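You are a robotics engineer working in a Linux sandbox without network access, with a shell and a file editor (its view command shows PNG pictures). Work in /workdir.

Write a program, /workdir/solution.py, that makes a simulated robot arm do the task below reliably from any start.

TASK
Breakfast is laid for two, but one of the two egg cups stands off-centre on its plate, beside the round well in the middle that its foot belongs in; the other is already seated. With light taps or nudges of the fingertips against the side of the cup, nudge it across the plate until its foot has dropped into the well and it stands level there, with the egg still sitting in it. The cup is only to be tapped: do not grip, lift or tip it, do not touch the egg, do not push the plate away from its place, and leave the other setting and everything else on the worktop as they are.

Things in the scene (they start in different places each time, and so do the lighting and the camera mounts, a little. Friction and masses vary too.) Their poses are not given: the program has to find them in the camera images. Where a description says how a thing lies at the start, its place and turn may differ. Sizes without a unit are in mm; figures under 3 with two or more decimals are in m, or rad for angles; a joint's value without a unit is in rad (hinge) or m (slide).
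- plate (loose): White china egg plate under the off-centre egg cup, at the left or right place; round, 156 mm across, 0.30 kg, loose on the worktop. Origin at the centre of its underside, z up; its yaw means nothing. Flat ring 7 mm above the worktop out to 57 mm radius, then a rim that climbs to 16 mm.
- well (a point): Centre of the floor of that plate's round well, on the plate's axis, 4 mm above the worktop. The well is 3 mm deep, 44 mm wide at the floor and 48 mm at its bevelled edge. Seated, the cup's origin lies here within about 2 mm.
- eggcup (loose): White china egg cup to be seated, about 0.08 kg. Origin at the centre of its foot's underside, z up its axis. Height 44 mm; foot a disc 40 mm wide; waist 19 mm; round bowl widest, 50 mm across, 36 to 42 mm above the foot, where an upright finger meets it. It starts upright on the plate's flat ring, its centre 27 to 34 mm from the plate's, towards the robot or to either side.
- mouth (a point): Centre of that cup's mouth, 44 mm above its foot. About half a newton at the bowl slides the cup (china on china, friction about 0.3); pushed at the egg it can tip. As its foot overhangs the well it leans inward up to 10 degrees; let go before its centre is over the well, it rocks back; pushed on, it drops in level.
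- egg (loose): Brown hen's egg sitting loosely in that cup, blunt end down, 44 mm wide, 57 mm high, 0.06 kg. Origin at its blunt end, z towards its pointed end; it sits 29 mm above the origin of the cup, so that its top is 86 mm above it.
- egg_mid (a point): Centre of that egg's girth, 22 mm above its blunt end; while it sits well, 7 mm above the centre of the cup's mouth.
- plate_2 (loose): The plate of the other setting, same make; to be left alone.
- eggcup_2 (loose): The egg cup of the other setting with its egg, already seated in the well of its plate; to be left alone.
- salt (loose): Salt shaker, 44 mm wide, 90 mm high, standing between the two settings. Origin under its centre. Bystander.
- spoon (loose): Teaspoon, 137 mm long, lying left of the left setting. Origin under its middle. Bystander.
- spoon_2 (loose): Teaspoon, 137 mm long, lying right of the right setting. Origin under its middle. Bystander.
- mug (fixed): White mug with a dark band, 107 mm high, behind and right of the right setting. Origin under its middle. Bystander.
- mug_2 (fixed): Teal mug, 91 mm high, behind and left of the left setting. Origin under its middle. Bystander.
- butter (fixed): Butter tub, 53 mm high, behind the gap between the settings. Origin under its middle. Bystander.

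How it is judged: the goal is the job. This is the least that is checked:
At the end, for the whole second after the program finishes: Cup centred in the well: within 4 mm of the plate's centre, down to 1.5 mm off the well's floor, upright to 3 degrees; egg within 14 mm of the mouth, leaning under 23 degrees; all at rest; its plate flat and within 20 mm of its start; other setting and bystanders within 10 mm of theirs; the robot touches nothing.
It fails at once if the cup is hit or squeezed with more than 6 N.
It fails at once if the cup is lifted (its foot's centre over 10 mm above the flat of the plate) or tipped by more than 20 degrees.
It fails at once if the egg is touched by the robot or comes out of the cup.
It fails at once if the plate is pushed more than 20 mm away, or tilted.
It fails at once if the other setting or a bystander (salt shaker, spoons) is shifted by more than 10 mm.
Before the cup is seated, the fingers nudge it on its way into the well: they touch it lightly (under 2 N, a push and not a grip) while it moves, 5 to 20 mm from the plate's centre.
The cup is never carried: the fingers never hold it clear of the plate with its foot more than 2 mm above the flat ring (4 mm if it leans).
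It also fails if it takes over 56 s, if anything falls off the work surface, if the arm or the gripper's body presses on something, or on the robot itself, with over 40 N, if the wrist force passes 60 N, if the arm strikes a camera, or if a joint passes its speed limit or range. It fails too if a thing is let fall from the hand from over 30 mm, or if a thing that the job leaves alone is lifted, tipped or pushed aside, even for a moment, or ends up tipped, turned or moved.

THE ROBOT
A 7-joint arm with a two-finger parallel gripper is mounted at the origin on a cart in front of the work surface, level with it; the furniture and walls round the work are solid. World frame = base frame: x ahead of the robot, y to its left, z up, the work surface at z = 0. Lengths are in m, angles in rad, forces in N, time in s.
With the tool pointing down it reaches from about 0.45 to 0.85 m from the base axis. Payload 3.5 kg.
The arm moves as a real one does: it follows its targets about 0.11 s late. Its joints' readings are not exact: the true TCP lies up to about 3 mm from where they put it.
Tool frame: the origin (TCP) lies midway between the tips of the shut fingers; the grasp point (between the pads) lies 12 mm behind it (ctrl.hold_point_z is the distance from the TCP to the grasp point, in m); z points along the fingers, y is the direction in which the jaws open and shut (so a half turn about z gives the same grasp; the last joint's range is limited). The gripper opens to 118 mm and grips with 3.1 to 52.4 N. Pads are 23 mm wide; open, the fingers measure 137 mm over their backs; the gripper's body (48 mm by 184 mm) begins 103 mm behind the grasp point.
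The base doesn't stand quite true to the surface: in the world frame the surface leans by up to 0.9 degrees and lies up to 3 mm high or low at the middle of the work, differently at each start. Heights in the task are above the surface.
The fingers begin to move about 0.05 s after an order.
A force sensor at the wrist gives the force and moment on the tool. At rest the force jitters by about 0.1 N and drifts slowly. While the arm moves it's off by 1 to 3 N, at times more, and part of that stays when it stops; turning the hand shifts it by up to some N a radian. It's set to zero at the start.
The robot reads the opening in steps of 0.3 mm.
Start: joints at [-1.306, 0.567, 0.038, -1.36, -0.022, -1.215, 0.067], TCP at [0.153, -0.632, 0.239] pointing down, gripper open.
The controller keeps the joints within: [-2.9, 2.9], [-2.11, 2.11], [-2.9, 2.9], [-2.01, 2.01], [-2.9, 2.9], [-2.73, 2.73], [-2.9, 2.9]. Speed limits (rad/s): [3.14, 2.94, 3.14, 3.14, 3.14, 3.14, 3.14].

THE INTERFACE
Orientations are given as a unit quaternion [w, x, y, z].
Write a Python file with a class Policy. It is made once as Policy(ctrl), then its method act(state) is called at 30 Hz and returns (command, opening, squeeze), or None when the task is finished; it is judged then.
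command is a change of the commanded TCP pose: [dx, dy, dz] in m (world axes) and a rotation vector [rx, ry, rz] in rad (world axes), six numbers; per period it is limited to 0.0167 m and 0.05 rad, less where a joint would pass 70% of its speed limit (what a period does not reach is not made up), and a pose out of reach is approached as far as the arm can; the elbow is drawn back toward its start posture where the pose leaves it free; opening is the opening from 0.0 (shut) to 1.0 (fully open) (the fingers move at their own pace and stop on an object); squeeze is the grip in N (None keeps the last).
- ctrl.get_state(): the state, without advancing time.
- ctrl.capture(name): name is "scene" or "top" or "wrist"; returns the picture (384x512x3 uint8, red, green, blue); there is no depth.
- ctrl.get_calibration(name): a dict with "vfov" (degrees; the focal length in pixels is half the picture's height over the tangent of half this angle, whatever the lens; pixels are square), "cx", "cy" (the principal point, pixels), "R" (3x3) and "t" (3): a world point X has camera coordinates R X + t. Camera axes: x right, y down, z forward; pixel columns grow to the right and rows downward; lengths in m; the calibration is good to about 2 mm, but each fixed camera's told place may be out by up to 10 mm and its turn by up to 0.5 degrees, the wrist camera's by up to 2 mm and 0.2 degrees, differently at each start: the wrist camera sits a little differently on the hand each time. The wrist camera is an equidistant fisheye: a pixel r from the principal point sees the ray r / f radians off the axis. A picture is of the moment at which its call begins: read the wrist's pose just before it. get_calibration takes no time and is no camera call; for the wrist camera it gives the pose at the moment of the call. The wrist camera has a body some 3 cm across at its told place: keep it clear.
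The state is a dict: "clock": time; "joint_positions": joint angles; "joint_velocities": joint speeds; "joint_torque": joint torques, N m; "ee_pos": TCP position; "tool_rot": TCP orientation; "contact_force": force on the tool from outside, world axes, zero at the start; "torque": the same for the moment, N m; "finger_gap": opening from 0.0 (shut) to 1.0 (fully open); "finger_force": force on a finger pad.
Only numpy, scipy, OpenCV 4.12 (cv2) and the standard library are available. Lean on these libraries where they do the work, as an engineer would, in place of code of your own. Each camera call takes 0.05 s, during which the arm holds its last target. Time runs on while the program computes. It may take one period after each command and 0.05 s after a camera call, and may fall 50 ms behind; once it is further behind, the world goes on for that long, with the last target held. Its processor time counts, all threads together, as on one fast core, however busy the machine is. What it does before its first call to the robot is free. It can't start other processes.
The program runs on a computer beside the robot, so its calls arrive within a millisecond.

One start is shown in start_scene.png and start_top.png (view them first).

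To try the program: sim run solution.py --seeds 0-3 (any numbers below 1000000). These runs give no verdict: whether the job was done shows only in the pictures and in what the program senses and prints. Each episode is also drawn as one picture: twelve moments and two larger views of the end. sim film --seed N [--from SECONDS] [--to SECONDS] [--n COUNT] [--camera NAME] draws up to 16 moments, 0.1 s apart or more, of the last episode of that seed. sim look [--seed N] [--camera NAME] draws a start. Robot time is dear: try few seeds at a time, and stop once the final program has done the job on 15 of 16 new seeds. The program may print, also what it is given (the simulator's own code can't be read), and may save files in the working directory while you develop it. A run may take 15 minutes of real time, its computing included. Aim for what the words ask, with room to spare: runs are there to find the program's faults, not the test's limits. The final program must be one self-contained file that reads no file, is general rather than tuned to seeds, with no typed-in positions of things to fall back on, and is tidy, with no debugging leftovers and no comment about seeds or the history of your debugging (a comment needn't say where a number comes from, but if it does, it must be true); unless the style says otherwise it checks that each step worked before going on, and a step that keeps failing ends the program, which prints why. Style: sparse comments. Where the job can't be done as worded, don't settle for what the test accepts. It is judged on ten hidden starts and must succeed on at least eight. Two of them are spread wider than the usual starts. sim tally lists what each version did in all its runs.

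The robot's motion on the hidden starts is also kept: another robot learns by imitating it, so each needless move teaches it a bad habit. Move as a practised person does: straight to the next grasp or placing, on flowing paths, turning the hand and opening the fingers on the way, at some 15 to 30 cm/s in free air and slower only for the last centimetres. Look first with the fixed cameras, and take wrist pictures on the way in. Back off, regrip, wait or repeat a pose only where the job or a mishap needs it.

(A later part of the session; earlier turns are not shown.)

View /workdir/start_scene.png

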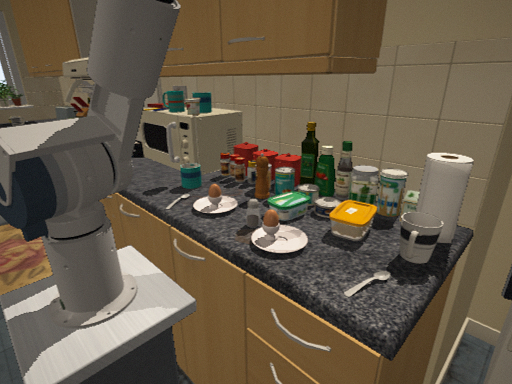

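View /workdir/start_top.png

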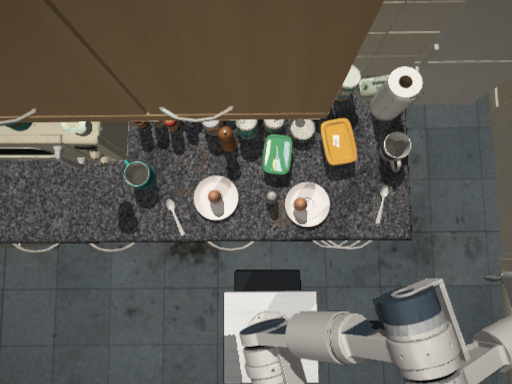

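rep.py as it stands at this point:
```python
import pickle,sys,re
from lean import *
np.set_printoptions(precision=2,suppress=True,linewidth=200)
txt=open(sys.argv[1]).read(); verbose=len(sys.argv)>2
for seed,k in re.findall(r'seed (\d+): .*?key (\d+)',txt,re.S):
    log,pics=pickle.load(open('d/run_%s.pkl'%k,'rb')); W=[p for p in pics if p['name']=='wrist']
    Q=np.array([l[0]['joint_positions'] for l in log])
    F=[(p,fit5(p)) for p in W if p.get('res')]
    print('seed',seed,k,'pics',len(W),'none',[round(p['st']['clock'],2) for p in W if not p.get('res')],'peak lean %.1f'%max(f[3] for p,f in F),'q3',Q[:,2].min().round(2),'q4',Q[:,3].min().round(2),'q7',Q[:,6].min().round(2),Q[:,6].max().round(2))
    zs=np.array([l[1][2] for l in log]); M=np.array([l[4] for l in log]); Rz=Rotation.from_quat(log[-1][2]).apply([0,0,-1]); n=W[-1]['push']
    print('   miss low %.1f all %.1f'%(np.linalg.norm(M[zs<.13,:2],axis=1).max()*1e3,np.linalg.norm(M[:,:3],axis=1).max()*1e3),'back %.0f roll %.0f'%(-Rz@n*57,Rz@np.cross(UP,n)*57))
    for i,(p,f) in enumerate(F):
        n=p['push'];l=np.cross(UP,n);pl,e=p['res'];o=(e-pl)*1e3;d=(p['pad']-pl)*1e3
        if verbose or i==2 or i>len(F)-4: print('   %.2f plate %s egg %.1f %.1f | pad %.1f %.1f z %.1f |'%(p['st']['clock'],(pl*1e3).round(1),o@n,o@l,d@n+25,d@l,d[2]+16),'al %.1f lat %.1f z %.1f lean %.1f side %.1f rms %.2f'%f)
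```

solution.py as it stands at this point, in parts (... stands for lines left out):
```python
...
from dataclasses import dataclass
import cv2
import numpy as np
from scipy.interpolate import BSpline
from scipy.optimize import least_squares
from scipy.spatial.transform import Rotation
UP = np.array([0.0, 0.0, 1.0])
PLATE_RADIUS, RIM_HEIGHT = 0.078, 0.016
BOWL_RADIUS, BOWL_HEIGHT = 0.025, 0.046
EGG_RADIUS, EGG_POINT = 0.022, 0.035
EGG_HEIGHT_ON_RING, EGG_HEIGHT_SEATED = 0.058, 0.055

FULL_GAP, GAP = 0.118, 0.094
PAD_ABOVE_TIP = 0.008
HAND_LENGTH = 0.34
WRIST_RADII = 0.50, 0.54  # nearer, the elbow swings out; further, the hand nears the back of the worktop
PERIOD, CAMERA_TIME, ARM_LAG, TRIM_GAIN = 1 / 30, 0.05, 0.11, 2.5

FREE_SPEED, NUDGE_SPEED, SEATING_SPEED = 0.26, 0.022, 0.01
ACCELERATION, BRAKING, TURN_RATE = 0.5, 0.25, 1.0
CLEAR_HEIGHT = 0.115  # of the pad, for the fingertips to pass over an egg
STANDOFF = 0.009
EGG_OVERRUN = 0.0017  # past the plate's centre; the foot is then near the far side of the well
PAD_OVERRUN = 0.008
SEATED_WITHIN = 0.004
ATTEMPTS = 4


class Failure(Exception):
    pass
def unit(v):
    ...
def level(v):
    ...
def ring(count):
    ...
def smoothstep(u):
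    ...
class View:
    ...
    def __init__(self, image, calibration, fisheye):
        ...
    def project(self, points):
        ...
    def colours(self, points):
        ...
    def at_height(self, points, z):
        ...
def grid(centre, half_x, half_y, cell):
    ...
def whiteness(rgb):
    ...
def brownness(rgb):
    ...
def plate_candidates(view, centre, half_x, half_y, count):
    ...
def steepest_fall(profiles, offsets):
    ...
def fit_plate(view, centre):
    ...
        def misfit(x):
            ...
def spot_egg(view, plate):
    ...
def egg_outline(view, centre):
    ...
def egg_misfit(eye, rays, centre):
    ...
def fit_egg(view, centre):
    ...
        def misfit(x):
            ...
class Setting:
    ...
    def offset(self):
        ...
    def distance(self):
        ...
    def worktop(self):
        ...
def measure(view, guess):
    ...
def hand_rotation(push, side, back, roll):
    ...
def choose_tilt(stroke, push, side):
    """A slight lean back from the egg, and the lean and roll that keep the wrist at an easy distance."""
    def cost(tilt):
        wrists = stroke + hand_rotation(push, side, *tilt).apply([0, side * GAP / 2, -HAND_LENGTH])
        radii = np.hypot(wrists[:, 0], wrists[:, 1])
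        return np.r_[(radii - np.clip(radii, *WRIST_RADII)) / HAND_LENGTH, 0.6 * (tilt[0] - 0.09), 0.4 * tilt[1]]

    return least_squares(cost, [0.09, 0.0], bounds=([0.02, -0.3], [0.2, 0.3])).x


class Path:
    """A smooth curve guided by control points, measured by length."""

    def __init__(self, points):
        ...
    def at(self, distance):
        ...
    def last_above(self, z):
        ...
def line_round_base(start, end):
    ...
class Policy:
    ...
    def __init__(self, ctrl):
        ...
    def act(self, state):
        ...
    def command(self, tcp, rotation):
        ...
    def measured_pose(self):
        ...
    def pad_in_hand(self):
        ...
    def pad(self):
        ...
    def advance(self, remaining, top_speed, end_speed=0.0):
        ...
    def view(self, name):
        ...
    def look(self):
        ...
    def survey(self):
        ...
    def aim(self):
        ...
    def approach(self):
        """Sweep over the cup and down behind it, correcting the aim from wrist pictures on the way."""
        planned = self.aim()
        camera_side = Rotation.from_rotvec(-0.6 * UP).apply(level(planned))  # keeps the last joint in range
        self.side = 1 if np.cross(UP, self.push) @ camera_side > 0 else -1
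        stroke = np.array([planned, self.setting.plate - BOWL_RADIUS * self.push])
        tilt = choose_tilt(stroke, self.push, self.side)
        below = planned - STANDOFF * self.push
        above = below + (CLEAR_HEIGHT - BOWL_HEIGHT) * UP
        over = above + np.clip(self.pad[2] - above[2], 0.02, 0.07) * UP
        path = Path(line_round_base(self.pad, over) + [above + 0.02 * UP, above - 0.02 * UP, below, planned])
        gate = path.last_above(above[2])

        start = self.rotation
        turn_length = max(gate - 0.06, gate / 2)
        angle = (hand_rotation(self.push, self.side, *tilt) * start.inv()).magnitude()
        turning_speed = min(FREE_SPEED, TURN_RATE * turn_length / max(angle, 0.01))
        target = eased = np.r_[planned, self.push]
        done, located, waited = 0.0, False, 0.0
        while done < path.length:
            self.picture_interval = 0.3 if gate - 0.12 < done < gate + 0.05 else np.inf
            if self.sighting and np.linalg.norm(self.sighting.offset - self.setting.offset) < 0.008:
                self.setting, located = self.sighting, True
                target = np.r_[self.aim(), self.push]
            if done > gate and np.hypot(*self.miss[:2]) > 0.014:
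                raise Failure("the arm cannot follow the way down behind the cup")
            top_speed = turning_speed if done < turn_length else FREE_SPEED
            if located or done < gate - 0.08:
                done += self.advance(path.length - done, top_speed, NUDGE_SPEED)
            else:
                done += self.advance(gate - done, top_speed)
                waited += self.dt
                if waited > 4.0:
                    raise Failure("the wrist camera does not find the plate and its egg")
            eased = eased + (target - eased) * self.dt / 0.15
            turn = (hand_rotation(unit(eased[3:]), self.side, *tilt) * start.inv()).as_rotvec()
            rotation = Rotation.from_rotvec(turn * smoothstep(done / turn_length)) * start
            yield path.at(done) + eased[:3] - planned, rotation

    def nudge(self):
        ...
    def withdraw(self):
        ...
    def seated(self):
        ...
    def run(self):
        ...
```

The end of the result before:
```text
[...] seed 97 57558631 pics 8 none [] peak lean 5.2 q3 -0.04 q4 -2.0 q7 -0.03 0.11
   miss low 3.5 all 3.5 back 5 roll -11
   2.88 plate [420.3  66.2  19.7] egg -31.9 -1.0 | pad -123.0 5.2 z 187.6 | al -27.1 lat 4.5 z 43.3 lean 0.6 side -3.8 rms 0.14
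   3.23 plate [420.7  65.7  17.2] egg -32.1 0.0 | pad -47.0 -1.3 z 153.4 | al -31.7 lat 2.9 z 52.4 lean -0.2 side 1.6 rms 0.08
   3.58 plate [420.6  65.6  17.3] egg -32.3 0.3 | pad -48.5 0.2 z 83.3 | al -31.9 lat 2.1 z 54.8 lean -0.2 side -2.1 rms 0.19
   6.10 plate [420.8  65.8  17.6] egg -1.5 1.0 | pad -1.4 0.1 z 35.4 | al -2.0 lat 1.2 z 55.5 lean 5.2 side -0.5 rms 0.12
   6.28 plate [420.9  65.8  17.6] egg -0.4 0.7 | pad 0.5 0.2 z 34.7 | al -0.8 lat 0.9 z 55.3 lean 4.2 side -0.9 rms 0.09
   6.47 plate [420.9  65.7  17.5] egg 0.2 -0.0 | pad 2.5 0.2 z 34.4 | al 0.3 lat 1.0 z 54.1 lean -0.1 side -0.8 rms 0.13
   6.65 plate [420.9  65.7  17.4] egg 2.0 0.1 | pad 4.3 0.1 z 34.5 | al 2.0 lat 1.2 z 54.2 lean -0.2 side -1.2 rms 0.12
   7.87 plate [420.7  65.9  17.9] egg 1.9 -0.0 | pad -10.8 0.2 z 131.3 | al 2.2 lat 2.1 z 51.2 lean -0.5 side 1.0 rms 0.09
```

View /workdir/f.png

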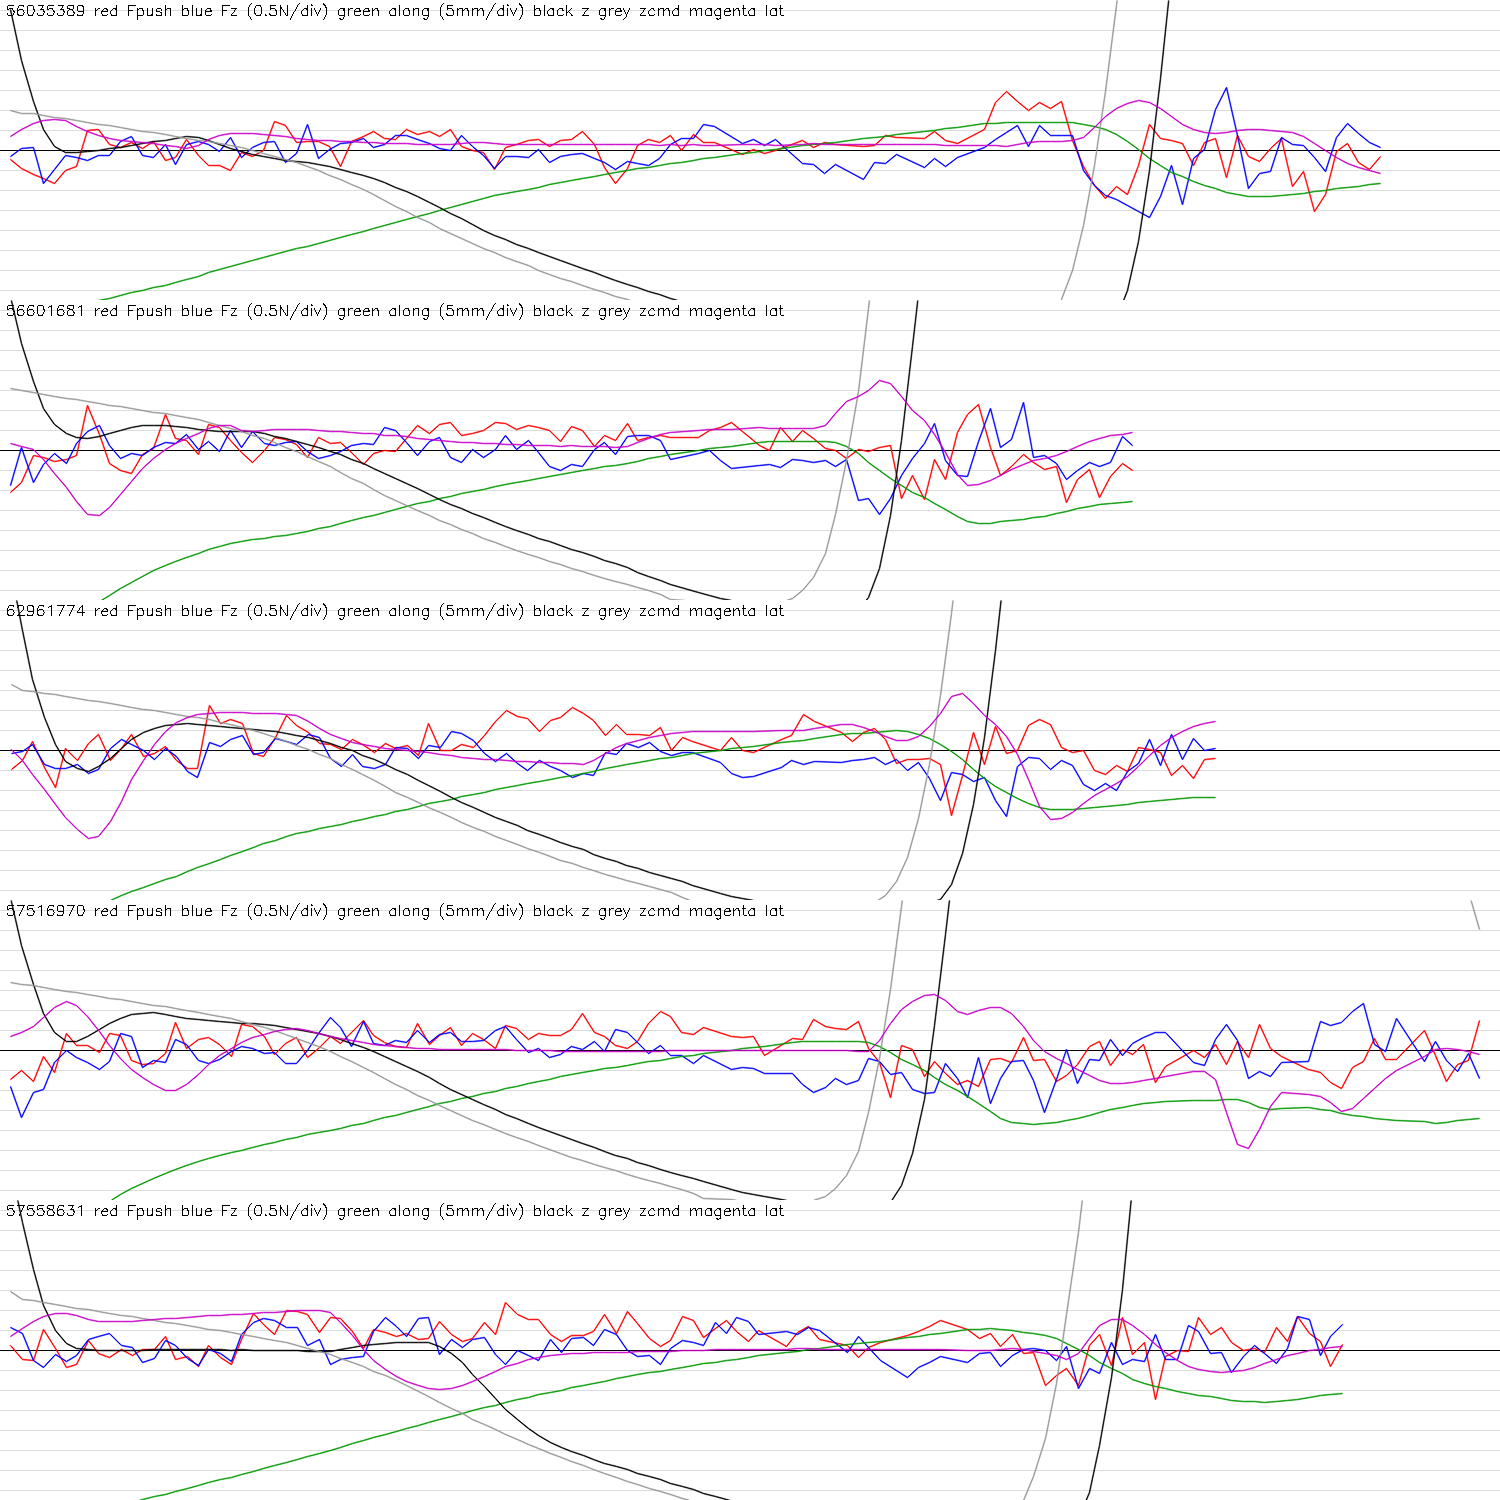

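```bash
cd /workdir; python3 - <<'E'
s=open('solution.py').read()
s=s.replace("EGG_OVERRUN = 0.0017  # past the plate's centre; the foot is then near the far side of the well\nPAD_OVERRUN = 0.008","EGG_OVERRUN = 0.0023  # past the plate's centre; the foot is then near the far side of the well\nPAD_OVERRUN = 0.009")
s=s.replace('''        return np.r_[(radii - np.clip(radii, *WRIST_RADII)) / HAND_LENGTH, 0.6 * (tilt[0] - 0.09), 0.4 * tilt[1]]
''','''        awkward = (radii - np.clip(radii, *WRIST_RADII)) / HAND_LENGTH
        unreachable = np.minimum(radii - INNER_REACH, 0.0) / HAND_LENGTH
        back, roll = tilt[0] - LEAN_BACK, tilt[1]
        return np.r_[awkward, 20 * unreachable, 0.6 * back, 4 * min(back, 0.0), 0.4 * roll]
''')
s=s.replace("least_squares(cost, [0.09, 0.0]","least_squares(cost, [LEAN_BACK, 0.0]")
s=s.replace("HAND_LENGTH = 0.34\n","HAND_LENGTH, INNER_REACH, LEAN_BACK = 0.34, 0.405, 0.09\n")
s=s.replace("from_rotvec(-0.6 * UP)","from_rotvec(-0.65 * UP)")
open('solution.py','w').write(s)
E
cat > t6.py <<'E'
from solution import *
for P in ((.405,.07),(.42,.10),(.44,.1),(.42,-.2),(.5,.15),(.56,.14),(.56,.3)):
    o=[]
    for rel in (0,20,-45,90,-125):
        a=np.arctan2(P[1],P[0])+np.radians(rel); n=np.array([np.cos(a),np.sin(a),0]); pl=np.r_[P,0]
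        st=np.array([pl-.068*n,pl-.025*n]); t=choose_tilt(st,n,1); w=st+hand_rotation(n,1,*t).apply([0,GAP/2,-.34])
        o.append('b%2.0f r%3.0f w%.3f-%.3f'%(*np.degrees(t),*np.hypot(w[:,0],w[:,1])))
    print(P,' | '.join(o))
E
python3 t6.py; cat solution.py
```

```bash
cd /workdir; sed 's/DENSE=False/DENSE=True/' tail.py | cat solution.py - > dbg.py; sim run dbg.py --seeds 111,80,98 | tee out.txt | grep -v drawn; python3 rep.py out.txt v; python3 -c "
import pickle,numpy as np
np.set_printoptions(precision=0,suppress=True,linewidth=200)
log,p=pickle.load(open('d/run_61785801.pkl','rb')); print('gap',log[-1][0]['finger_gap']*118)
t=np.array([l[0]['clock'] for l in log]);P=np.array([l[0]['ee_pos'] for l in log])
print(np.linalg.norm(np.diff(P,axis=0),axis=1)/np.diff(t)*1e3)"
```

```text
(0.405, 0.07) b 1 r 17 w0.396-0.438 | b 4 r 17 w0.418-0.454 | b 5 r-17 w0.460-0.484 | b 6 r 14 w0.495-0.492 | b 9 r-12 w0.511-0.486
(0.42, 0.1) b 3 r 17 w0.405-0.447 | b 4 r 17 w0.437-0.472 | b 5 r-17 w0.480-0.504 | b 5 r 10 w0.496-0.494 | b 8 r -9 w0.515-0.490
(0.44, 0.1) b 4 r  0 w0.408-0.451 | b 5 r 17 w0.454-0.490 | b 5 r-14 w0.484-0.509 | b 5 r  7 w0.498-0.495 | b 7 r -6 w0.518-0.493
(0.42, -0.2) b 4 r  0 w0.421-0.464 | b 5 r 17 w0.467-0.503 | b 5 r-12 w0.486-0.512 | b 5 r  5 w0.499-0.496 | b 6 r -4 w0.521-0.495
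(0.5, 0.15) b 5 r  0 w0.472-0.515 | b 5 r  6 w0.488-0.527 | b 5 r -2 w0.497-0.526 | b 5 r  0 w0.525-0.522 | b 5 r  2 w0.543-0.516
(0.56, 0.14) b 9 r -0 w0.504-0.547 | b 8 r -2 w0.507-0.547 | b 7 r  4 w0.516-0.546 | b 5 r -6 w0.544-0.542 | b 5 r 12 w0.556-0.527
(0.56, 0.3) b11 r  0 w0.546-0.589 | b11 r-10 w0.532-0.573 | b11 r 12 w0.526-0.556 | b 5 r-15 w0.549-0.546 | b 5 r 17 w0.589-0.559
"""Nudge the off-centre egg cup into the well of its plate.

The overhead camera picks the setting, the wrist camera measures plate and egg. The open hand comes
down round the cup and the tip of the rear finger alone nudges its bowl; the other finger never
touches it. That keeps both fingers over the plate and the wrist within the arm's inner reach.
"""
from dataclasses import dataclass

import cv2
import numpy as np
from scipy.interpolate import BSpline
from scipy.optimize import least_squares
from scipy.spatial.transform import Rotation

UP = np.array([0.0, 0.0, 1.0])

PLATE_RADIUS, RIM_HEIGHT = 0.078, 0.016
BOWL_RADIUS, BOWL_HEIGHT = 0.025, 0.046
EGG_RADIUS, EGG_POINT = 0.022, 0.035
EGG_HEIGHT_ON_RING, EGG_HEIGHT_SEATED = 0.058, 0.055

FULL_GAP, GAP = 0.118, 0.094
PAD_ABOVE_TIP = 0.008
HAND_LENGTH, INNER_REACH, LEAN_BACK = 0.34, 0.405, 0.09
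WRIST_RADII = 0.50, 0.54  # nearer, the elbow swings out; further, the hand nears the back of the worktop
PERIOD, CAMERA_TIME, ARM_LAG, TRIM_GAIN = 1 / 30, 0.05, 0.11, 2.5

FREE_SPEED, NUDGE_SPEED, SEATING_SPEED = 0.26, 0.022, 0.01
ACCELERATION, BRAKING, TURN_RATE = 0.5, 0.25, 1.0
CLEAR_HEIGHT = 0.115  # of the pad, for the fingertips to pass over an egg
STANDOFF = 0.009
EGG_OVERRUN = 0.0023  # past the plate's centre; the foot is then near the far side of the well
PAD_OVERRUN = 0.009
SEATED_WITHIN = 0.004
ATTEMPTS = 4


class Failure(Exception):
    pass


def unit(v):
    return v / np.linalg.norm(v, axis=-1, keepdims=True)


def level(v):
    return v * [1.0, 1.0, 0.0]


def ring(count):
    angle = np.linspace(0, 2 * np.pi, count, endpoint=False)
    return np.column_stack([np.cos(angle), np.sin(angle), np.zeros(count)])


def smoothstep(u):
    u = np.clip(u, 0.0, 1.0)
    return u * u * (3 - 2 * u)


class View:
    """One picture with its camera model."""

    def __init__(self, image, calibration, fisheye):
        self.image = image.astype(np.float32)
        self.fisheye = fisheye
        self.R, self.t = np.asarray(calibration["R"]), np.asarray(calibration["t"])
        self.eye = -self.R.T @ self.t
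        self.focal = image.shape[0] / 2 / np.tan(np.radians(calibration["vfov"]) / 2)
        self.principal = np.array([calibration["cx"], calibration["cy"]])

    def project(self, points):
        p = points @ self.R.T + self.t
        radial = np.linalg.norm(p[..., :2], axis=-1, keepdims=True) + 1e-12
        angle = np.arctan2(radial, p[..., 2:])
        return self.principal + self.focal * p[..., :2] / radial * (angle if self.fisheye else np.tan(angle))

    def colours(self, points):
        pixels = self.project(points).astype(np.float32)
        return cv2.remap(self.image, pixels, None, cv2.INTER_LINEAR, borderMode=cv2.BORDER_REPLICATE)

    def at_height(self, points, z):
        rays = points - self.eye
        return self.eye + rays * (z - self.eye[2]) / rays[..., 2:]


def grid(centre, half_x, half_y, cell):
    xs, ys = np.arange(-half_x, half_x, cell), np.arange(-half_y, half_y, cell)
    return centre + np.stack(np.broadcast_arrays(xs[:, None], ys[None, :], 0.0), -1)


def whiteness(rgb):
    return np.log(rgb.min(-1) + 10)


def brownness(rgb):
    return (rgb[..., 0] - rgb[..., 2]) / (rgb[..., 0] + rgb[..., 2] + 10)


def plate_candidates(view, centre, half_x, half_y, count):
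    """The places that look most like a bright disc of the plate's size."""
    cell, band = 0.003, 0.015
    reach = PLATE_RADIUS + band
    points = grid(centre, half_x + reach, half_y + reach, cell)
    steps = np.arange(-round(reach / cell), round(reach / cell) + 1) * cell
    beyond = np.hypot(steps[:, None], steps[None, :]) - PLATE_RADIUS
    inner, outer = (-band < beyond) & (beyond < 0), (0 < beyond) & (beyond < band)
    score = cv2.filter2D(whiteness(view.colours(points)), -1, inner / inner.sum() - outer / outer.sum())
    score[(np.abs(points - centre)[..., :2] > [half_x, half_y]).any(-1)] = -np.inf
    found = []
    for _ in range(count):
        found.append(points[np.unravel_index(score.argmax(), score.shape)])
        score[np.linalg.norm(points - found[-1], axis=-1) < 1.5 * PLATE_RADIUS] = -np.inf
    return found


def steepest_fall(profiles, offsets):
    """For each row, the offset at which it falls fastest."""
    fall = -cv2.Sobel(cv2.GaussianBlur(profiles, (7, 1), 1.2), -1, 1, 0, ksize=1)
    rows, peak = np.arange(len(fall)), fall[:, 1:-1].argmax(1) + 1
    before, top, after = (fall[rows, peak + k] for k in (-1, 0, 1))
    shift = np.clip(0.5 * (after - before) / np.maximum(2 * top - before - after, 1e-6), -0.5, 0.5)
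    return offsets[peak] + shift * (offsets[1] - offsets[0])


def fit_plate(view, centre):
    """Centre of the plate's rim from its outline, or None. Only a close view also tells its height."""
    spokes = ring(120)
    pixel = np.linalg.norm(centre - view.eye) / view.focal
    free = 3 if view.fisheye else 2
    span = max(0.008, 4 * pixel)
    offsets = np.arange(-span, span, pixel / 2)
    for _ in range(3):
        colours = view.colours(centre + spokes[:, None] * (PLATE_RADIUS + offsets)[:, None])
        offset = steepest_fall(colours.min(-1), offsets)
        edge = centre + spokes * (PLATE_RADIUS + offset)[:, None]

        def misfit(x):
            c = np.r_[x, centre[free:]]
            return (np.linalg.norm(view.at_height(edge, c[2]) - c, axis=1) - PLATE_RADIUS) / pixel

        fit = least_squares(misfit, centre[:free], loss="cauchy", f_scale=0.5, x_scale=pixel, max_nfev=20)
        centre = np.r_[fit.x, centre[free:]]
    return centre if np.mean(np.abs(fit.fun) < 1.0) > 0.6 else None


def spot_egg(view, plate):
    """Rough centre of the egg on a plate, or None."""
    cell = 0.002
    centre = plate + (EGG_HEIGHT_ON_RING - RIM_HEIGHT) * UP
    points = grid(centre, 0.07, 0.07, cell)
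    brown = cv2.GaussianBlur(brownness(view.colours(points)), (0, 0), 1.0)
    brown = brown > np.median(brown) + 0.12
    depth = cv2.distanceTransform(brown.astype(np.uint8), cv2.DIST_L2, 5) * cell
    depth[np.linalg.norm(points - centre, axis=-1) > 0.055] = 0
    if not 0.6 * EGG_RADIUS < depth.max() < 1.5 * EGG_RADIUS:
        return None
    return points[depth > 0.9 * depth.max()].mean(0)


def egg_outline(view, centre):
    """Rays that graze the egg, and the size of a pixel there."""
    sight = unit(centre - view.eye)
    across = unit(np.cross(sight, view.R[0]))
    spokes = ring(72) @ np.array([across, np.cross(sight, across), sight])
    pixel = np.linalg.norm(centre - view.eye) / view.focal
    offsets = np.arange(0.5 * EGG_RADIUS, 1.7 * EGG_RADIUS, pixel / 2)
    radius = steepest_fall(brownness(view.colours(centre + spokes[:, None] * offsets[:, None])), offsets)
    return unit(centre + spokes * radius[:, None] - view.eye), pixel


def egg_misfit(eye, rays, centre):
    """How far each ray passes outside the egg: a half ball below its girth, a half spheroid above."""
    squash = np.array([1.0, 1.0, EGG_RADIUS / EGG_POINT])
    nearest = []
    for scale in (1.0, squash):
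        origin, direction = (eye - centre) * scale, unit(rays * scale)
        nearest.append(origin - direction * (direction @ origin)[:, None])
    point = np.where(nearest[0][:, 2:] < 0, *nearest)
    return np.linalg.norm(point, axis=1) - EGG_RADIUS, point[:, 2]


def fit_egg(view, centre):
    """Centre of the egg's girth from its outline above the cup, or None. Blur may shrink the outline."""
    for _ in range(2):
        rays, pixel = egg_outline(view, centre)
        rays = rays[egg_misfit(view.eye, rays, centre)[1] > -0.007]

        def misfit(x):
            return (egg_misfit(view.eye, rays, np.r_[x[:2], centre[2]])[0] + x[2]) / pixel

        fit = least_squares(misfit, np.r_[centre[:2], 0.0], loss="cauchy", x_scale=pixel, max_nfev=20)
        centre = np.r_[fit.x[:2], centre[2]]
    agreeing = np.mean(np.abs(fit.fun) * pixel < max(pixel, 0.002))
    return centre if agreeing > 0.6 and abs(fit.x[2]) < 0.005 else None


@dataclass
class Setting:
    plate: np.ndarray
    egg: np.ndarray

    @property
    def offset(self):
        return level(self.egg - self.plate)

    @property
    def distance(self):
        return np.linalg.norm(self.offset)

    @property
    def worktop(self):
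        return self.plate[2] - RIM_HEIGHT


def measure(view, guess):
    plate = fit_plate(view, guess)
    egg = None if plate is None else spot_egg(view, plate)
    if egg is None:
        return None
    off_centre = np.linalg.norm(level(egg - plate))
    height = np.interp(off_centre, [0.003, 0.02], [EGG_HEIGHT_SEATED, EGG_HEIGHT_ON_RING])
    egg = fit_egg(view, view.at_height(egg, plate[2] - RIM_HEIGHT + height))
    return None if egg is None else Setting(plate, egg)


def hand_rotation(push, side, back, roll):
    """Jaws along the push, fingers leaning back from the egg and rolled about the push."""
    upright = Rotation.from_matrix(np.column_stack([np.cross(side * push, -UP), side * push, -UP]))
    return Rotation.from_rotvec(roll * push) * Rotation.from_rotvec(back * np.cross(push, UP)) * upright


def choose_tilt(stroke, push, side):
    """A slight lean back from the egg, and the lean and roll that keep the wrist at an easy distance."""
    def cost(tilt):
        wrists = stroke + hand_rotation(push, side, *tilt).apply([0, side * GAP / 2, -HAND_LENGTH])
        radii = np.hypot(wrists[:, 0], wrists[:, 1])
        awkward = (radii - np.clip(radii, *WRIST_RADII)) / HAND_LENGTH
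        unreachable = np.minimum(radii - INNER_REACH, 0.0) / HAND_LENGTH
        back, roll = tilt[0] - LEAN_BACK, tilt[1]
        return np.r_[awkward, 20 * unreachable, 0.6 * back, 4 * min(back, 0.0), 0.4 * roll]

    return least_squares(cost, [LEAN_BACK, 0.0], bounds=([0.02, -0.3], [0.2, 0.3])).x


class Path:
    """A smooth curve guided by control points, measured by length."""

    def __init__(self, points):
        degree = min(3, len(points) - 1)
        knots = np.r_[[0] * degree, np.linspace(0, 1, len(points) - degree + 1), [1] * degree]
        self.points = BSpline(knots, np.array(points), degree)(np.linspace(0, 1, 400))
        self.lengths = np.r_[0, np.cumsum(np.linalg.norm(np.diff(self.points, axis=0), axis=1))]
        self.length = self.lengths[-1]

    def at(self, distance):
        return np.array([np.interp(distance, self.lengths, axis) for axis in self.points.T])

    def last_above(self, z):
        return self.lengths[np.flatnonzero(self.points[:, 2] >= z)[-1]]


def line_round_base(start, end):
    """Control points on the straight line from start to end, bent outward where it nears the base."""
    count = 2 + int(np.linalg.norm(end - start) / 0.12)
    points = np.linspace(start, end, count)
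    radius = np.hypot(points[:, 0], points[:, 1])
    nearest = np.linspace(*np.minimum(radius[[0, -1]], WRIST_RADII[0]), count)
    points[:, :2] *= np.maximum(1.0, nearest / radius)[:, None]
    return list(points)


class Policy:
    """The steps of the job are generators that yield the pose of the pushing pad, once per period."""

    def __init__(self, ctrl):
        self.ctrl = ctrl
        self.state = ctrl.get_state()
        self.tcp, self.rotation = self.measured_pose()
        self.time, self.dt, self.speed = self.state["clock"] - PERIOD, PERIOD, 0.0
        self.history, self.miss = [(self.time, self.tcp, self.rotation)], np.zeros(6)
        self.side, self.push, self.setting = 1, None, None
        self.picture_interval, self.last_picture, self.picture_due = np.inf, self.time, False
        self.sighting = None
        self.script = self.run()

    def act(self, state):
        self.state = state
        self.sighting = self.look() if self.picture_due else None
        now = self.ctrl.get_state()["clock"]
        self.picture_due = now - self.last_picture >= self.picture_interval
        # The arm holds its target during a picture; running half of that ahead evens out the motion.
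        time = now + CAMERA_TIME / 2 * self.picture_due
        self.time, self.dt = time, np.clip(time - self.time, PERIOD, PERIOD + CAMERA_TIME / 2)
        try:
            pad, rotation = next(self.script)
        except StopIteration:
            return None
        except Failure as failure:
            print(f"Stopped: {failure}.")
            return None
        return self.command(pad - rotation.apply(self.pad_in_hand), rotation), GAP / FULL_GAP, None

    def command(self, tcp, rotation):
        """The step to the next pose, plus a trim for what the arm has missed of the earlier ones."""
        times, places, turns = zip(*self.history)
        place, turn = self.measured_pose()
        misses = np.hstack([np.array(places) - place, (Rotation.concatenate(turns) * turn.inv()).as_rotvec()])
        self.miss = np.array([np.interp(self.state["clock"] - ARM_LAG, times, axis) for axis in misses.T])
        step = np.r_[tcp - self.tcp, (rotation * self.rotation.inv()).as_rotvec()]
        self.tcp, self.rotation = tcp, rotation
        self.history = self.history[-7:] + [(self.time + PERIOD, tcp, rotation)]
        return step + TRIM_GAIN * PERIOD * self.miss

    def measured_pose(self):
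        return np.array(self.state["ee_pos"]), Rotation.from_quat(self.state["tool_rot"], scalar_first=True)

    @property
    def pad_in_hand(self):
        return np.array([0.0, -self.side * GAP / 2, -PAD_ABOVE_TIP])

    @property
    def pad(self):
        return self.tcp + self.rotation.apply(self.pad_in_hand)

    def advance(self, remaining, top_speed, end_speed=0.0):
        """The distance to cover in this period, speeding up and braking gently."""
        remaining = max(remaining, 0.0)
        self.speed = min(self.speed + ACCELERATION * self.dt, top_speed,
                         np.sqrt(end_speed ** 2 + 2 * BRAKING * remaining))
        step = self.speed * self.dt
        return step if end_speed else min(step, remaining)

    def view(self, name):
        calibration = self.ctrl.get_calibration(name)
        return View(self.ctrl.capture(name), calibration, fisheye=name == "wrist")

    def look(self):
        self.last_picture = self.ctrl.get_state()["clock"]
        view = self.view("wrist")
        guess = self.setting.plate
        return measure(view, guess) or measure(view, plate_candidates(view, guess, 0.03, 0.03, 1)[0])

    def survey(self):
        for _ in range(3):
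            view = self.view("top")
            guesses = plate_candidates(view, np.array([0.55, 0.0, RIM_HEIGHT]), 0.25, 0.5, 3)
            settings = filter(None, (measure(view, guess) for guess in guesses))
            off_centre = [s for s in settings if s.distance > 0.012]
            if off_centre:
                return max(off_centre, key=lambda s: s.distance)
        raise Failure("the overhead camera shows no plate with an off-centre egg cup")

    def aim(self):
        """Where the nudge starts. Close to the well the egg tells no direction, so the last one is kept."""
        if self.setting.distance > SEATED_WITHIN:
            self.push = -unit(self.setting.offset)
        place = level(self.setting.egg) - (BOWL_RADIUS + STANDOFF) * self.push
        return place + (self.setting.worktop + BOWL_HEIGHT) * UP

    def approach(self):
        """Sweep over the cup and down behind it, correcting the aim from wrist pictures on the way."""
        planned = self.aim()
        camera_side = Rotation.from_rotvec(-0.65 * UP).apply(level(planned))  # keeps the last joint in range
        self.side = 1 if np.cross(UP, self.push) @ camera_side > 0 else -1
        stroke = np.array([planned, self.setting.plate - BOWL_RADIUS * self.push])
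        tilt = choose_tilt(stroke, self.push, self.side)
        below = planned - STANDOFF * self.push
        above = below + (CLEAR_HEIGHT - BOWL_HEIGHT) * UP
        over = above + np.clip(self.pad[2] - above[2], 0.02, 0.07) * UP
        path = Path(line_round_base(self.pad, over) + [above + 0.02 * UP, above - 0.02 * UP, below, planned])
        gate = path.last_above(above[2])

        start = self.rotation
        turn_length = max(gate - 0.06, gate / 2)
        angle = (hand_rotation(self.push, self.side, *tilt) * start.inv()).magnitude()
        turning_speed = min(FREE_SPEED, TURN_RATE * turn_length / max(angle, 0.01))
        target = eased = np.r_[planned, self.push]
        done, located, waited = 0.0, False, 0.0
        while done < path.length:
            self.picture_interval = 0.3 if gate - 0.12 < done < gate + 0.05 else np.inf
            if self.sighting and np.linalg.norm(self.sighting.offset - self.setting.offset) < 0.008:
                self.setting, located = self.sighting, True
                target = np.r_[self.aim(), self.push]
            if done > gate and np.hypot(*self.miss[:2]) > 0.014:
                raise Failure("the arm cannot follow the way down behind the cup")
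            top_speed = turning_speed if done < turn_length else FREE_SPEED
            if located or done < gate - 0.08:
                done += self.advance(path.length - done, top_speed, NUDGE_SPEED)
            else:
                done += self.advance(gate - done, top_speed)
                waited += self.dt
                if waited > 4.0:
                    raise Failure("the wrist camera does not find the plate and its egg")
            eased = eased + (target - eased) * self.dt / 0.15
            turn = (hand_rotation(unit(eased[3:]), self.side, *tilt) * start.inv()).as_rotvec()
            rotation = Rotation.from_rotvec(turn * smoothstep(done / turn_length)) * start
            yield path.at(done) + eased[:3] - planned, rotation

    def nudge(self):
        """Ease the cup on until its egg is seen just past the plate's centre, or the pad is well past it."""
        home = self.setting.plate @ self.push - BOWL_RADIUS
        while (short := home - self.pad @ self.push) > -PAD_OVERRUN:
            if self.sighting and self.sighting.offset @ self.push > EGG_OVERRUN:
                break
            self.picture_interval = 0.13 if short < 0.001 else np.inf
            speed = np.interp(short, [0.0, 0.015], [SEATING_SPEED, NUDGE_SPEED])
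            # The pad sinks with the cup, or its friction would hold the cup leaning.
            sink = np.interp(short, [-0.003, 0.0, 0.015, 0.027], [0.0, 0.4, 0.4, 0.12])
            yield self.pad + self.advance(np.inf, speed) * (self.push - sink * UP), self.rotation
        self.picture_interval = np.inf

    def withdraw(self):
        """Let the cup down gently, then rise clear of the egg."""
        back = self.pad - 0.016 * self.push
        clear = level(back) + (self.setting.worktop + CLEAR_HEIGHT + 0.02) * UP
        path = Path([self.pad, back, back + 0.02 * UP, clear])
        done = self.speed = 0.0
        while done < path.length - 1e-4:
            done += self.advance(path.length - done, min(FREE_SPEED, SEATING_SPEED + 8 * done))
            yield path.at(done), self.rotation

    def seated(self):
        """A cup left leaning on the near edge of the well holds its egg short of the centre."""
        seen = self.look() or self.look() or self.look()
        if not seen:
            raise Failure("the wrist camera does not find the plate and its egg after the nudge")
        self.setting = seen
        return seen.distance < SEATED_WITHIN and seen.offset @ self.push > 0.0005

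    def run(self):
        self.setting = self.survey()
        for _ in range(ATTEMPTS):
            yield from self.approach()
            yield from self.nudge()
            yield from self.withdraw()
            if self.seated():
                print(f"Cup seated; its egg is {1000 * self.setting.distance:.1f} mm from the plate's centre.")
                return
            print(f"Cup not seated; its egg is {1000 * self.setting.distance:.1f} mm from the plate's centre.")
        raise Failure(f"the cup did not drop into the well in {ATTEMPTS} nudges")
```

```text
seed 111: ran (9.45 s)
  peaks (forces smoothed over 0.04 s; joint_speed as a share of its limit): {'wrist_N': 1.87, 'joint_speed': 0.42}
  printed:
    key 61785801
    Cup seated; its egg is 2.9 mm from the plate's centre.
seed 80: ran (8.1 s)
  peaks (forces smoothed over 0.04 s; joint_speed as a share of its limit): {'wrist_N': 1.48, 'joint_speed': 0.19}
  printed:
    key 57516970
    Cup seated; its egg is 1.1 mm from the plate's centre.
seed 98: ran (11.65 s)
  peaks (forces smoothed over 0.04 s; joint_speed as a share of its limit): {'wrist_N': 1.79, 'joint_speed': 0.44}
  printed:
    key 58242166
    Cup not seated; its egg is 0.4 mm from the plate's centre.
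    Cup seated; its egg is 2.6 mm from the plate's centre.
3 run
seed 111 61785801 pics 22 none [] peak lean 11.1 q3 -0.94 q4 -2.0 q7 0.07 1.81
   miss low 5.6 all 6.0 back 4 roll 17
   3.22 plate [436.7 104.8  16.1] egg -28.1 -0.3 | pad -36.9 -83.0 z 189.0 | al -27.9 lat 1.1 z 53.9 lean -0.5 side -0.6 rms 0.11
   3.57 plate [437.5 104.9  16. ] egg -27.9 -0.1 | pad -42.8 -3.5 z 154.1 | al -27.8 lat 0.2 z 55.6 lean -0.0 side 1.0 rms 0.13
   3.92 plate [437.5 105.1  15.6] egg -27.9 0.0 | pad -45.7 -0.4 z 84.0 | al -27.8 lat 0.1 z 57.3 lean -0.6 side -0.6 rms 0.09
   4.33 plate [437.5 105.2  15.5] egg -28.0 0.0 | pad -42.0 -2.9 z 46.8 | al -27.9 lat 0.0 z 58.0 lean -0.1 side 0.2 rms 0.10
   4.48 plate [437.6 105.1  15.6] egg -28.0 0.0 | pad -35.9 -2.2 z 45.1 | al -28.0 lat 0.0 z 58.1 lean -0.4 side 0.4 rms 0.10
   4.63 plate [437.6 105.   15.6] egg -28.0 0.0 | pad -29.7 -1.0 z 44.4 | al -28.0 lat 0.0 z 58.1 lean 0.4 side 0.3 rms 0.11
   4.78 plate [437.6 104.9  15.6] egg -28.0 0.0 | pad -26.3 -0.0 z 43.8 | al -28.0 lat 0.0 z 58.0 lean 0.8 side 0.0 rms 0.11
   4.93 plate [437.6 104.9  15.7] egg -25.6 0.2 | pad -24.2 0.6 z 43.3 | al -25.8 lat 0.2 z 58.2 lean 2.6 side 0.1 rms 0.12
   5.08 plate [437.6 104.9  15.7] egg -22.1 0.3 | pad -21.2 0.3 z 43.1 | al -22.5 lat 0.2 z 58.5 lean 5.9 side 0.1 rms 0.10
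   5.23 plate [437.6 104.9  15.7] egg -19.1 0.0 | pad -18.1 0.1 z 42.4 | al -19.5 lat -0.0 z 58.2 lean 5.9 side -0.1 rms 0.12
   5.38 plate [437.6 104.8  15.8] egg -15.9 -0.0 | pad -14.8 0.1 z 41.4 | al -16.3 lat -0.1 z 58.0 lean 5.6 side 0.4 rms 0.12
   5.53 plate [437.6 104.8  15.8] egg -9.2 0.3 | pad -11.6 0.1 z 40.2 | al -10.0 lat 0.0 z 57.3 lean 11.1 side -0.6 rms 0.12
   5.68 plate [437.6 104.8  15.8] egg -7.4 0.4 | pad -9.1 0.1 z 39.1 | al -8.2 lat 0.1 z 57.3 lean 10.3 side -0.7 rms 0.11
   5.83 plate [437.6 104.7  15.8] egg -5.6 0.4 | pad -6.6 0.2 z 38.2 | al -6.3 lat 0.1 z 57.1 lean 9.3 side -0.2 rms 0.12
   5.98 plate [437.6 104.7  15.8] egg -4.0 0.4 | pad -4.4 0.2 z 37.4 | al -4.6 lat 0.1 z 57.0 lean 8.0 side -0.1 rms 0.12
   6.13 plate [437.6 104.7  15.8] egg -2.5 0.6 | pad -2.4 0.3 z 36.6 | al -3.1 lat 0.2 z 56.8 lean 7.5 side -0.3 rms 0.12
   6.28 plate [437.6 104.7  15.9] egg -1.2 0.5 | pad -0.7 0.3 z 35.9 | al -1.7 lat 0.3 z 56.7 lean 6.6 side -0.1 rms 0.11
   6.43 plate [437.6 104.7  15.8] egg -0.3 1.2 | pad 0.8 0.4 z 35.3 | al -0.7 lat 0.9 z 56.6 lean 5.2 side -0.9 rms 0.12
   6.58 plate [437.6 104.7  15.9] egg -0.2 0.2 | pad 2.3 0.5 z 34.9 | al -0.3 lat 0.1 z 55.8 lean 2.2 side 1.0 rms 0.11
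   6.73 plate [437.6 104.6  15.9] egg 1.1 0.1 | pad 3.8 0.3 z 34.9 | al 1.1 lat 0.1 z 55.3 lean 0.2 side 0.7 rms 0.11
   6.88 plate [437.6 104.6  15.9] egg 2.6 -0.2 | pad 5.4 0.3 z 34.9 | al 2.5 lat -0.1 z 55.2 lean 0.6 side 1.1 rms 0.11
   8.10 plate [437.3 104.4  15.6] egg 2.9 -0.1 | pad -7.5 1.1 z 132.0 | al 2.9 lat 0.1 z 53.5 lean 0.0 side 1.1 rms 0.13
seed 80 57516970 pics 21 none [3.28, 3.43, 3.58, 3.88, 4.18, 4.33, 4.78] peak lean 9.0 q3 -0.04 q4 -1.99 q7 0.07 0.74
   miss low 5.6 all 6.4 back 5 roll -13
   2.02 plate [ 423.5 -215.6   12.7] egg -28.9 -0.1 | pad -83.5 -53.2 z 196.6 | al -26.9 lat 5.9 z 47.8 lean -1.6 side -1.2 rms 0.09
   2.37 plate [ 424.3 -215.7   12.3] egg -29.0 -0.0 | pad -45.0 0.7 z 155.9 | al -28.3 lat 3.5 z 50.9 lean -2.0 side -0.2 rms 0.11
   2.72 plate [ 424.3 -215.6   12.2] egg -29.2 0.2 | pad -45.5 1.0 z 84.2 | al -28.7 lat 2.4 z 54.4 lean -1.9 side -2.0 rms 0.15
   3.13 plate [ 424.  -215.8   12.4] egg -29.0 -0.3 | pad -43.7 2.2 z 43.4 | al -28.6 lat 1.9 z 55.7 lean -1.4 side 0.7 rms 0.15
   3.73 plate [ 424.1 -215.9   12.6] egg -22.2 -0.1 | pad -24.2 0.3 z 43.2 | al -22.5 lat 1.7 z 56.1 lean 5.6 side -0.7 rms 0.12
   4.03 plate [ 424.4 -215.7   11.4] egg -16.4 0.4 | pad -18.9 0.6 z 43.6 | al -17.0 lat 1.1 z 57.1 lean 9.0 side -1.1 rms 0.15
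   4.48 plate [ 424.5 -215.8   11.4] egg -7.5 0.8 | pad -10.2 0.5 z 40.3 | al -8.1 lat 1.2 z 56.2 lean 8.6 side -1.1 rms 0.15
   4.63 plate [ 424.8 -216.    11.8] egg -5.9 0.7 | pad -7.9 0.6 z 39.0 | al -6.4 lat 1.5 z 55.5 lean 7.0 side -0.9 rms 0.16
   4.93 plate [ 424.9 -216.1   11.9] egg -2.3 0.4 | pad -3.8 0.7 z 37.2 | al -2.7 lat 1.3 z 54.8 lean 4.9 side -1.0 rms 0.16
   5.08 plate [ 424.9 -216.1   12.2] egg -0.7 -0.1 | pad -1.9 0.7 z 36.3 | al -1.0 lat 1.0 z 54.5 lean 3.9 side -0.4 rms 0.16
   5.23 plate [ 424.9 -216.1   11.9] egg 0.7 -0.2 | pad -0.3 0.7 z 35.9 | al 0.5 lat 0.8 z 54.5 lean 2.8 side -0.6 rms 0.16
   5.38 plate [ 424.9 -216.1   11.8] egg 2.1 -0.5 | pad 1.3 0.5 z 35.6 | al 1.9 lat 0.6 z 54.3 lean 2.6 side -1.0 rms 0.14
   5.53 plate [ 424.8 -216.    11.6] egg 3.9 -0.7 | pad 3.1 0.2 z 35.5 | al 3.7 lat 0.3 z 54.4 lean 2.4 side -1.3 rms 0.15
   6.75 plate [ 424.7 -215.8   11.7] egg 1.1 -0.3 | pad -10.8 -0.9 z 132.2 | al 1.6 lat 2.5 z 49.6 lean -1.5 side -0.9 rms 0.10
seed 98 58242166 pics 30 none [] peak lean 11.9 q3 -0.61 q4 -2.0 q7 0.07 2.27
   miss low 6.0 all 6.0 back 5 roll 15
   2.45 plate [ 435.7 -146.8   15.6] egg -30.0 0.5 | pad -18.2 -64.6 z 191.1 | al -30.2 lat 2.6 z 50.4 lean 0.1 side -0.9 rms 0.12
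   2.80 plate [ 436.5 -146.8   15.3] egg -29.7 -0.1 | pad -47.8 -1.3 z 150.4 | al -29.2 lat 0.6 z 52.6 lean -1.1 side 1.6 rms 0.17
   3.15 plate [ 436.5 -146.4   14.9] egg -29.7 0.0 | pad -48.4 -1.1 z 82.2 | al -29.2 lat 0.3 z 55.1 lean -2.3 side -0.9 rms 0.16
   3.57 plate [ 436.5 -146.3   14.8] egg -29.7 -0.0 | pad -43.0 -4.8 z 46.2 | al -29.5 lat 0.2 z 56.7 lean -0.8 side 0.9 rms 0.15
   3.72 plate [ 436.5 -146.3   14.8] egg -29.7 -0.0 | pad -37.6 -2.4 z 44.9 | al -29.6 lat 0.2 z 56.6 lean -0.3 side 0.7 rms 0.15
   3.87 plate [ 436.5 -146.4   14.9] egg -29.7 -0.1 | pad -32.1 -0.2 z 44.2 | al -29.7 lat 0.2 z 56.5 lean -0.1 side 0.1 rms 0.16
   4.02 plate [ 436.4 -146.5   14.8] egg -27.2 0.0 | pad -28.0 0.8 z 43.5 | al -27.4 lat 0.2 z 57.0 lean 2.7 side 0.3 rms 0.15
   4.17 plate [ 436.4 -146.5   14.9] egg -24.6 0.0 | pad -25.8 0.8 z 43.3 | al -24.9 lat 0.1 z 57.4 lean 4.6 side 0.5 rms 0.14
   4.32 plate [ 436.4 -146.5   15. ] egg -21.2 0.0 | pad -22.9 0.5 z 43.2 | al -21.7 lat 0.1 z 57.3 lean 8.1 side -0.1 rms 0.15
   4.47 plate [ 436.4 -146.5   14.9] egg -18.0 -0.1 | pad -19.7 0.1 z 42.8 | al -18.5 lat -0.0 z 57.1 lean 7.9 side -0.3 rms 0.13
   4.62 plate [ 436.3 -146.6   14.9] egg -14.8 -0.1 | pad -16.5 0.0 z 41.9 | al -15.3 lat -0.1 z 56.7 lean 7.9 side -0.5 rms 0.14
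   4.77 plate [ 436.3 -146.6   15. ] egg -9.0 0.1 | pad -13.1 0.0 z 40.7 | al -9.9 lat -0.1 z 56.5 lean 11.9 side -0.6 rms 0.18
   4.92 plate [ 436.3 -146.6   15. ] egg -7.1 0.0 | pad -10.2 0.1 z 39.5 | al -7.9 lat -0.1 z 56.1 lean 9.8 side -0.3 rms 0.15
   5.07 plate [ 436.3 -146.6   15. ] egg -5.5 0.0 | pad -7.8 0.0 z 38.5 | al -6.1 lat -0.0 z 55.7 lean 8.8 side -0.1 rms 0.15
   5.22 plate [ 436.3 -146.6   15. ] egg -3.7 0.1 | pad -5.3 0.1 z 37.7 | al -4.2 lat 0.0 z 55.7 lean 7.4 side 0.4 rms 0.15
   5.37 plate [ 436.2 -146.6   15. ] egg -2.2 0.1 | pad -3.3 0.2 z 36.9 | al -2.6 lat 0.0 z 55.3 lean 6.4 side 0.1 rms 0.15
   5.52 plate [ 436.2 -146.6   15. ] egg -0.7 0.1 | pad -1.6 0.1 z 36.2 | al -1.1 lat 0.1 z 55.3 lean 5.2 side 0.1 rms 0.13
   5.67 plate [ 436.2 -146.6   15.1] egg 0.8 -0.1 | pad 0.1 0.2 z 35.4 | al 0.5 lat -0.0 z 55.0 lean 4.2 side 0.5 rms 0.16
   5.82 plate [ 436.2 -146.6   15.1] egg 2.3 -0.1 | pad 1.8 0.3 z 34.9 | al 2.1 lat 0.0 z 54.8 lean 3.8 side 0.8 rms 0.15
   7.03 plate [ 435.9 -146.8   14.8] egg -0.4 -0.1 | pad -11.3 1.1 z 132.0 | al -0.2 lat 0.5 z 50.2 lean 0.3 side 1.9 rms 0.18
   7.38 plate [ 436.  -146.7   14.9] egg -0.4 -0.0 | pad -16.2 0.3 z 127.8 | al -0.0 lat 0.6 z 50.8 lean -1.1 side 0.5 rms 0.14
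   7.73 plate [ 436.2 -146.6   15. ] egg -0.4 -0.0 | pad -18.8 -0.0 z 91.0 | al -0.0 lat 0.5 z 51.6 lean -1.6 side -0.3 rms 0.13
   8.22 plate [ 436.3 -146.5   15. ] egg -0.5 -0.0 | pad -15.0 -3.3 z 45.2 | al -0.3 lat 0.4 z 53.4 lean -0.1 side 0.9 rms 0.12
   8.37 plate [ 436.3 -146.5   15. ] egg -0.5 -0.1 | pad -9.2 -1.3 z 45.1 | al -0.4 lat 0.3 z 53.8 lean -0.6 side 1.3 rms 0.17
   8.52 plate [ 436.3 -146.6   15.1] egg -0.5 -0.0 | pad -5.0 0.5 z 44.5 | al -0.4 lat 0.3 z 53.8 lean -0.2 side 1.1 rms 0.14
   8.67 plate [ 436.3 -146.6   15.1] egg -0.5 -0.1 | pad -2.4 0.9 z 43.4 | al -0.4 lat 0.2 z 53.3 lean -0.2 side -0.0 rms 0.14
   8.82 plate [ 436.3 -146.6   15. ] egg 0.0 -0.1 | pad -0.5 1.0 z 42.6 | al 0.0 lat 0.2 z 53.7 lean 0.3 side 0.7 rms 0.15
   8.97 plate [ 436.2 -146.6   15.1] egg 1.7 -0.1 | pad 1.2 0.9 z 41.9 | al 1.7 lat 0.2 z 53.6 lean 0.1 side 0.6 rms 0.14
   9.12 plate [ 436.2 -146.6   15.1] egg 3.2 -0.1 | pad 2.8 1.0 z 41.4 | al 3.2 lat 0.2 z 53.7 lean 0.5 side 0.8 rms 0.14
   10.30 plate [ 435.9 -146.8   14.9] egg 2.6 -0.1 | pad -11.5 0.7 z 132.0 | al 3.0 lat 0.5 z 50.9 lean -2.0 side 0.8 rms 0.16
gap 94.02374491180463
[  0.   0.   0.  16.  46.  66.  85.  99. 119. 133. 144. 159. 175. 191. 208. 224. 238. 250. 255. 257. 258. 258. 258. 258. 258. 257. 258. 258. 257. 260. 262. 263. 267. 269. 270. 261. 254. 253. 253.
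 254. 253. 254. 255. 255. 256. 257. 256. 257. 256. 254. 251. 247. 244. 243. 245. 258. 264. 264. 263. 264. 264. 262. 262. 262. 260. 260. 260. 259. 259. 259. 257. 258. 258. 257. 257. 258. 259. 262.
 265. 268. 271. 266. 257. 253. 253. 251. 250. 250. 250. 252. 255. 253. 252. 251. 248. 262. 217. 247. 272. 271. 263. 268. 275. 276. 261. 197. 197. 202. 196. 187. 179. 169. 158. 148. 109. 106.  91.
  79.  77.  76.  74.  68.  59.  43.  42.  45.  46.  48.  35.  34.  33.  14.  12.  16.  15.  16.  22.  19.  16.  23.  19.  19.  25.  21.  20.  24.  20.  20.  21.  16.  16.  20.  15.  15.  18.  14.
  13.  16.  12.  12.  14.  11.  10.  12.   9.   9.  11.   9.   9.  12.   9.   9.  11.   9.   8.   9.   6.   1.   0.   0.   0.   0.  17.  51.  72.  78.  73.  87. 119. 150. 170. 184. 190. 187. 179.
 168. 159. 152. 143. 135. 130. 124. 115. 106.  96.  86.  76.  67.  57.  48.]
```

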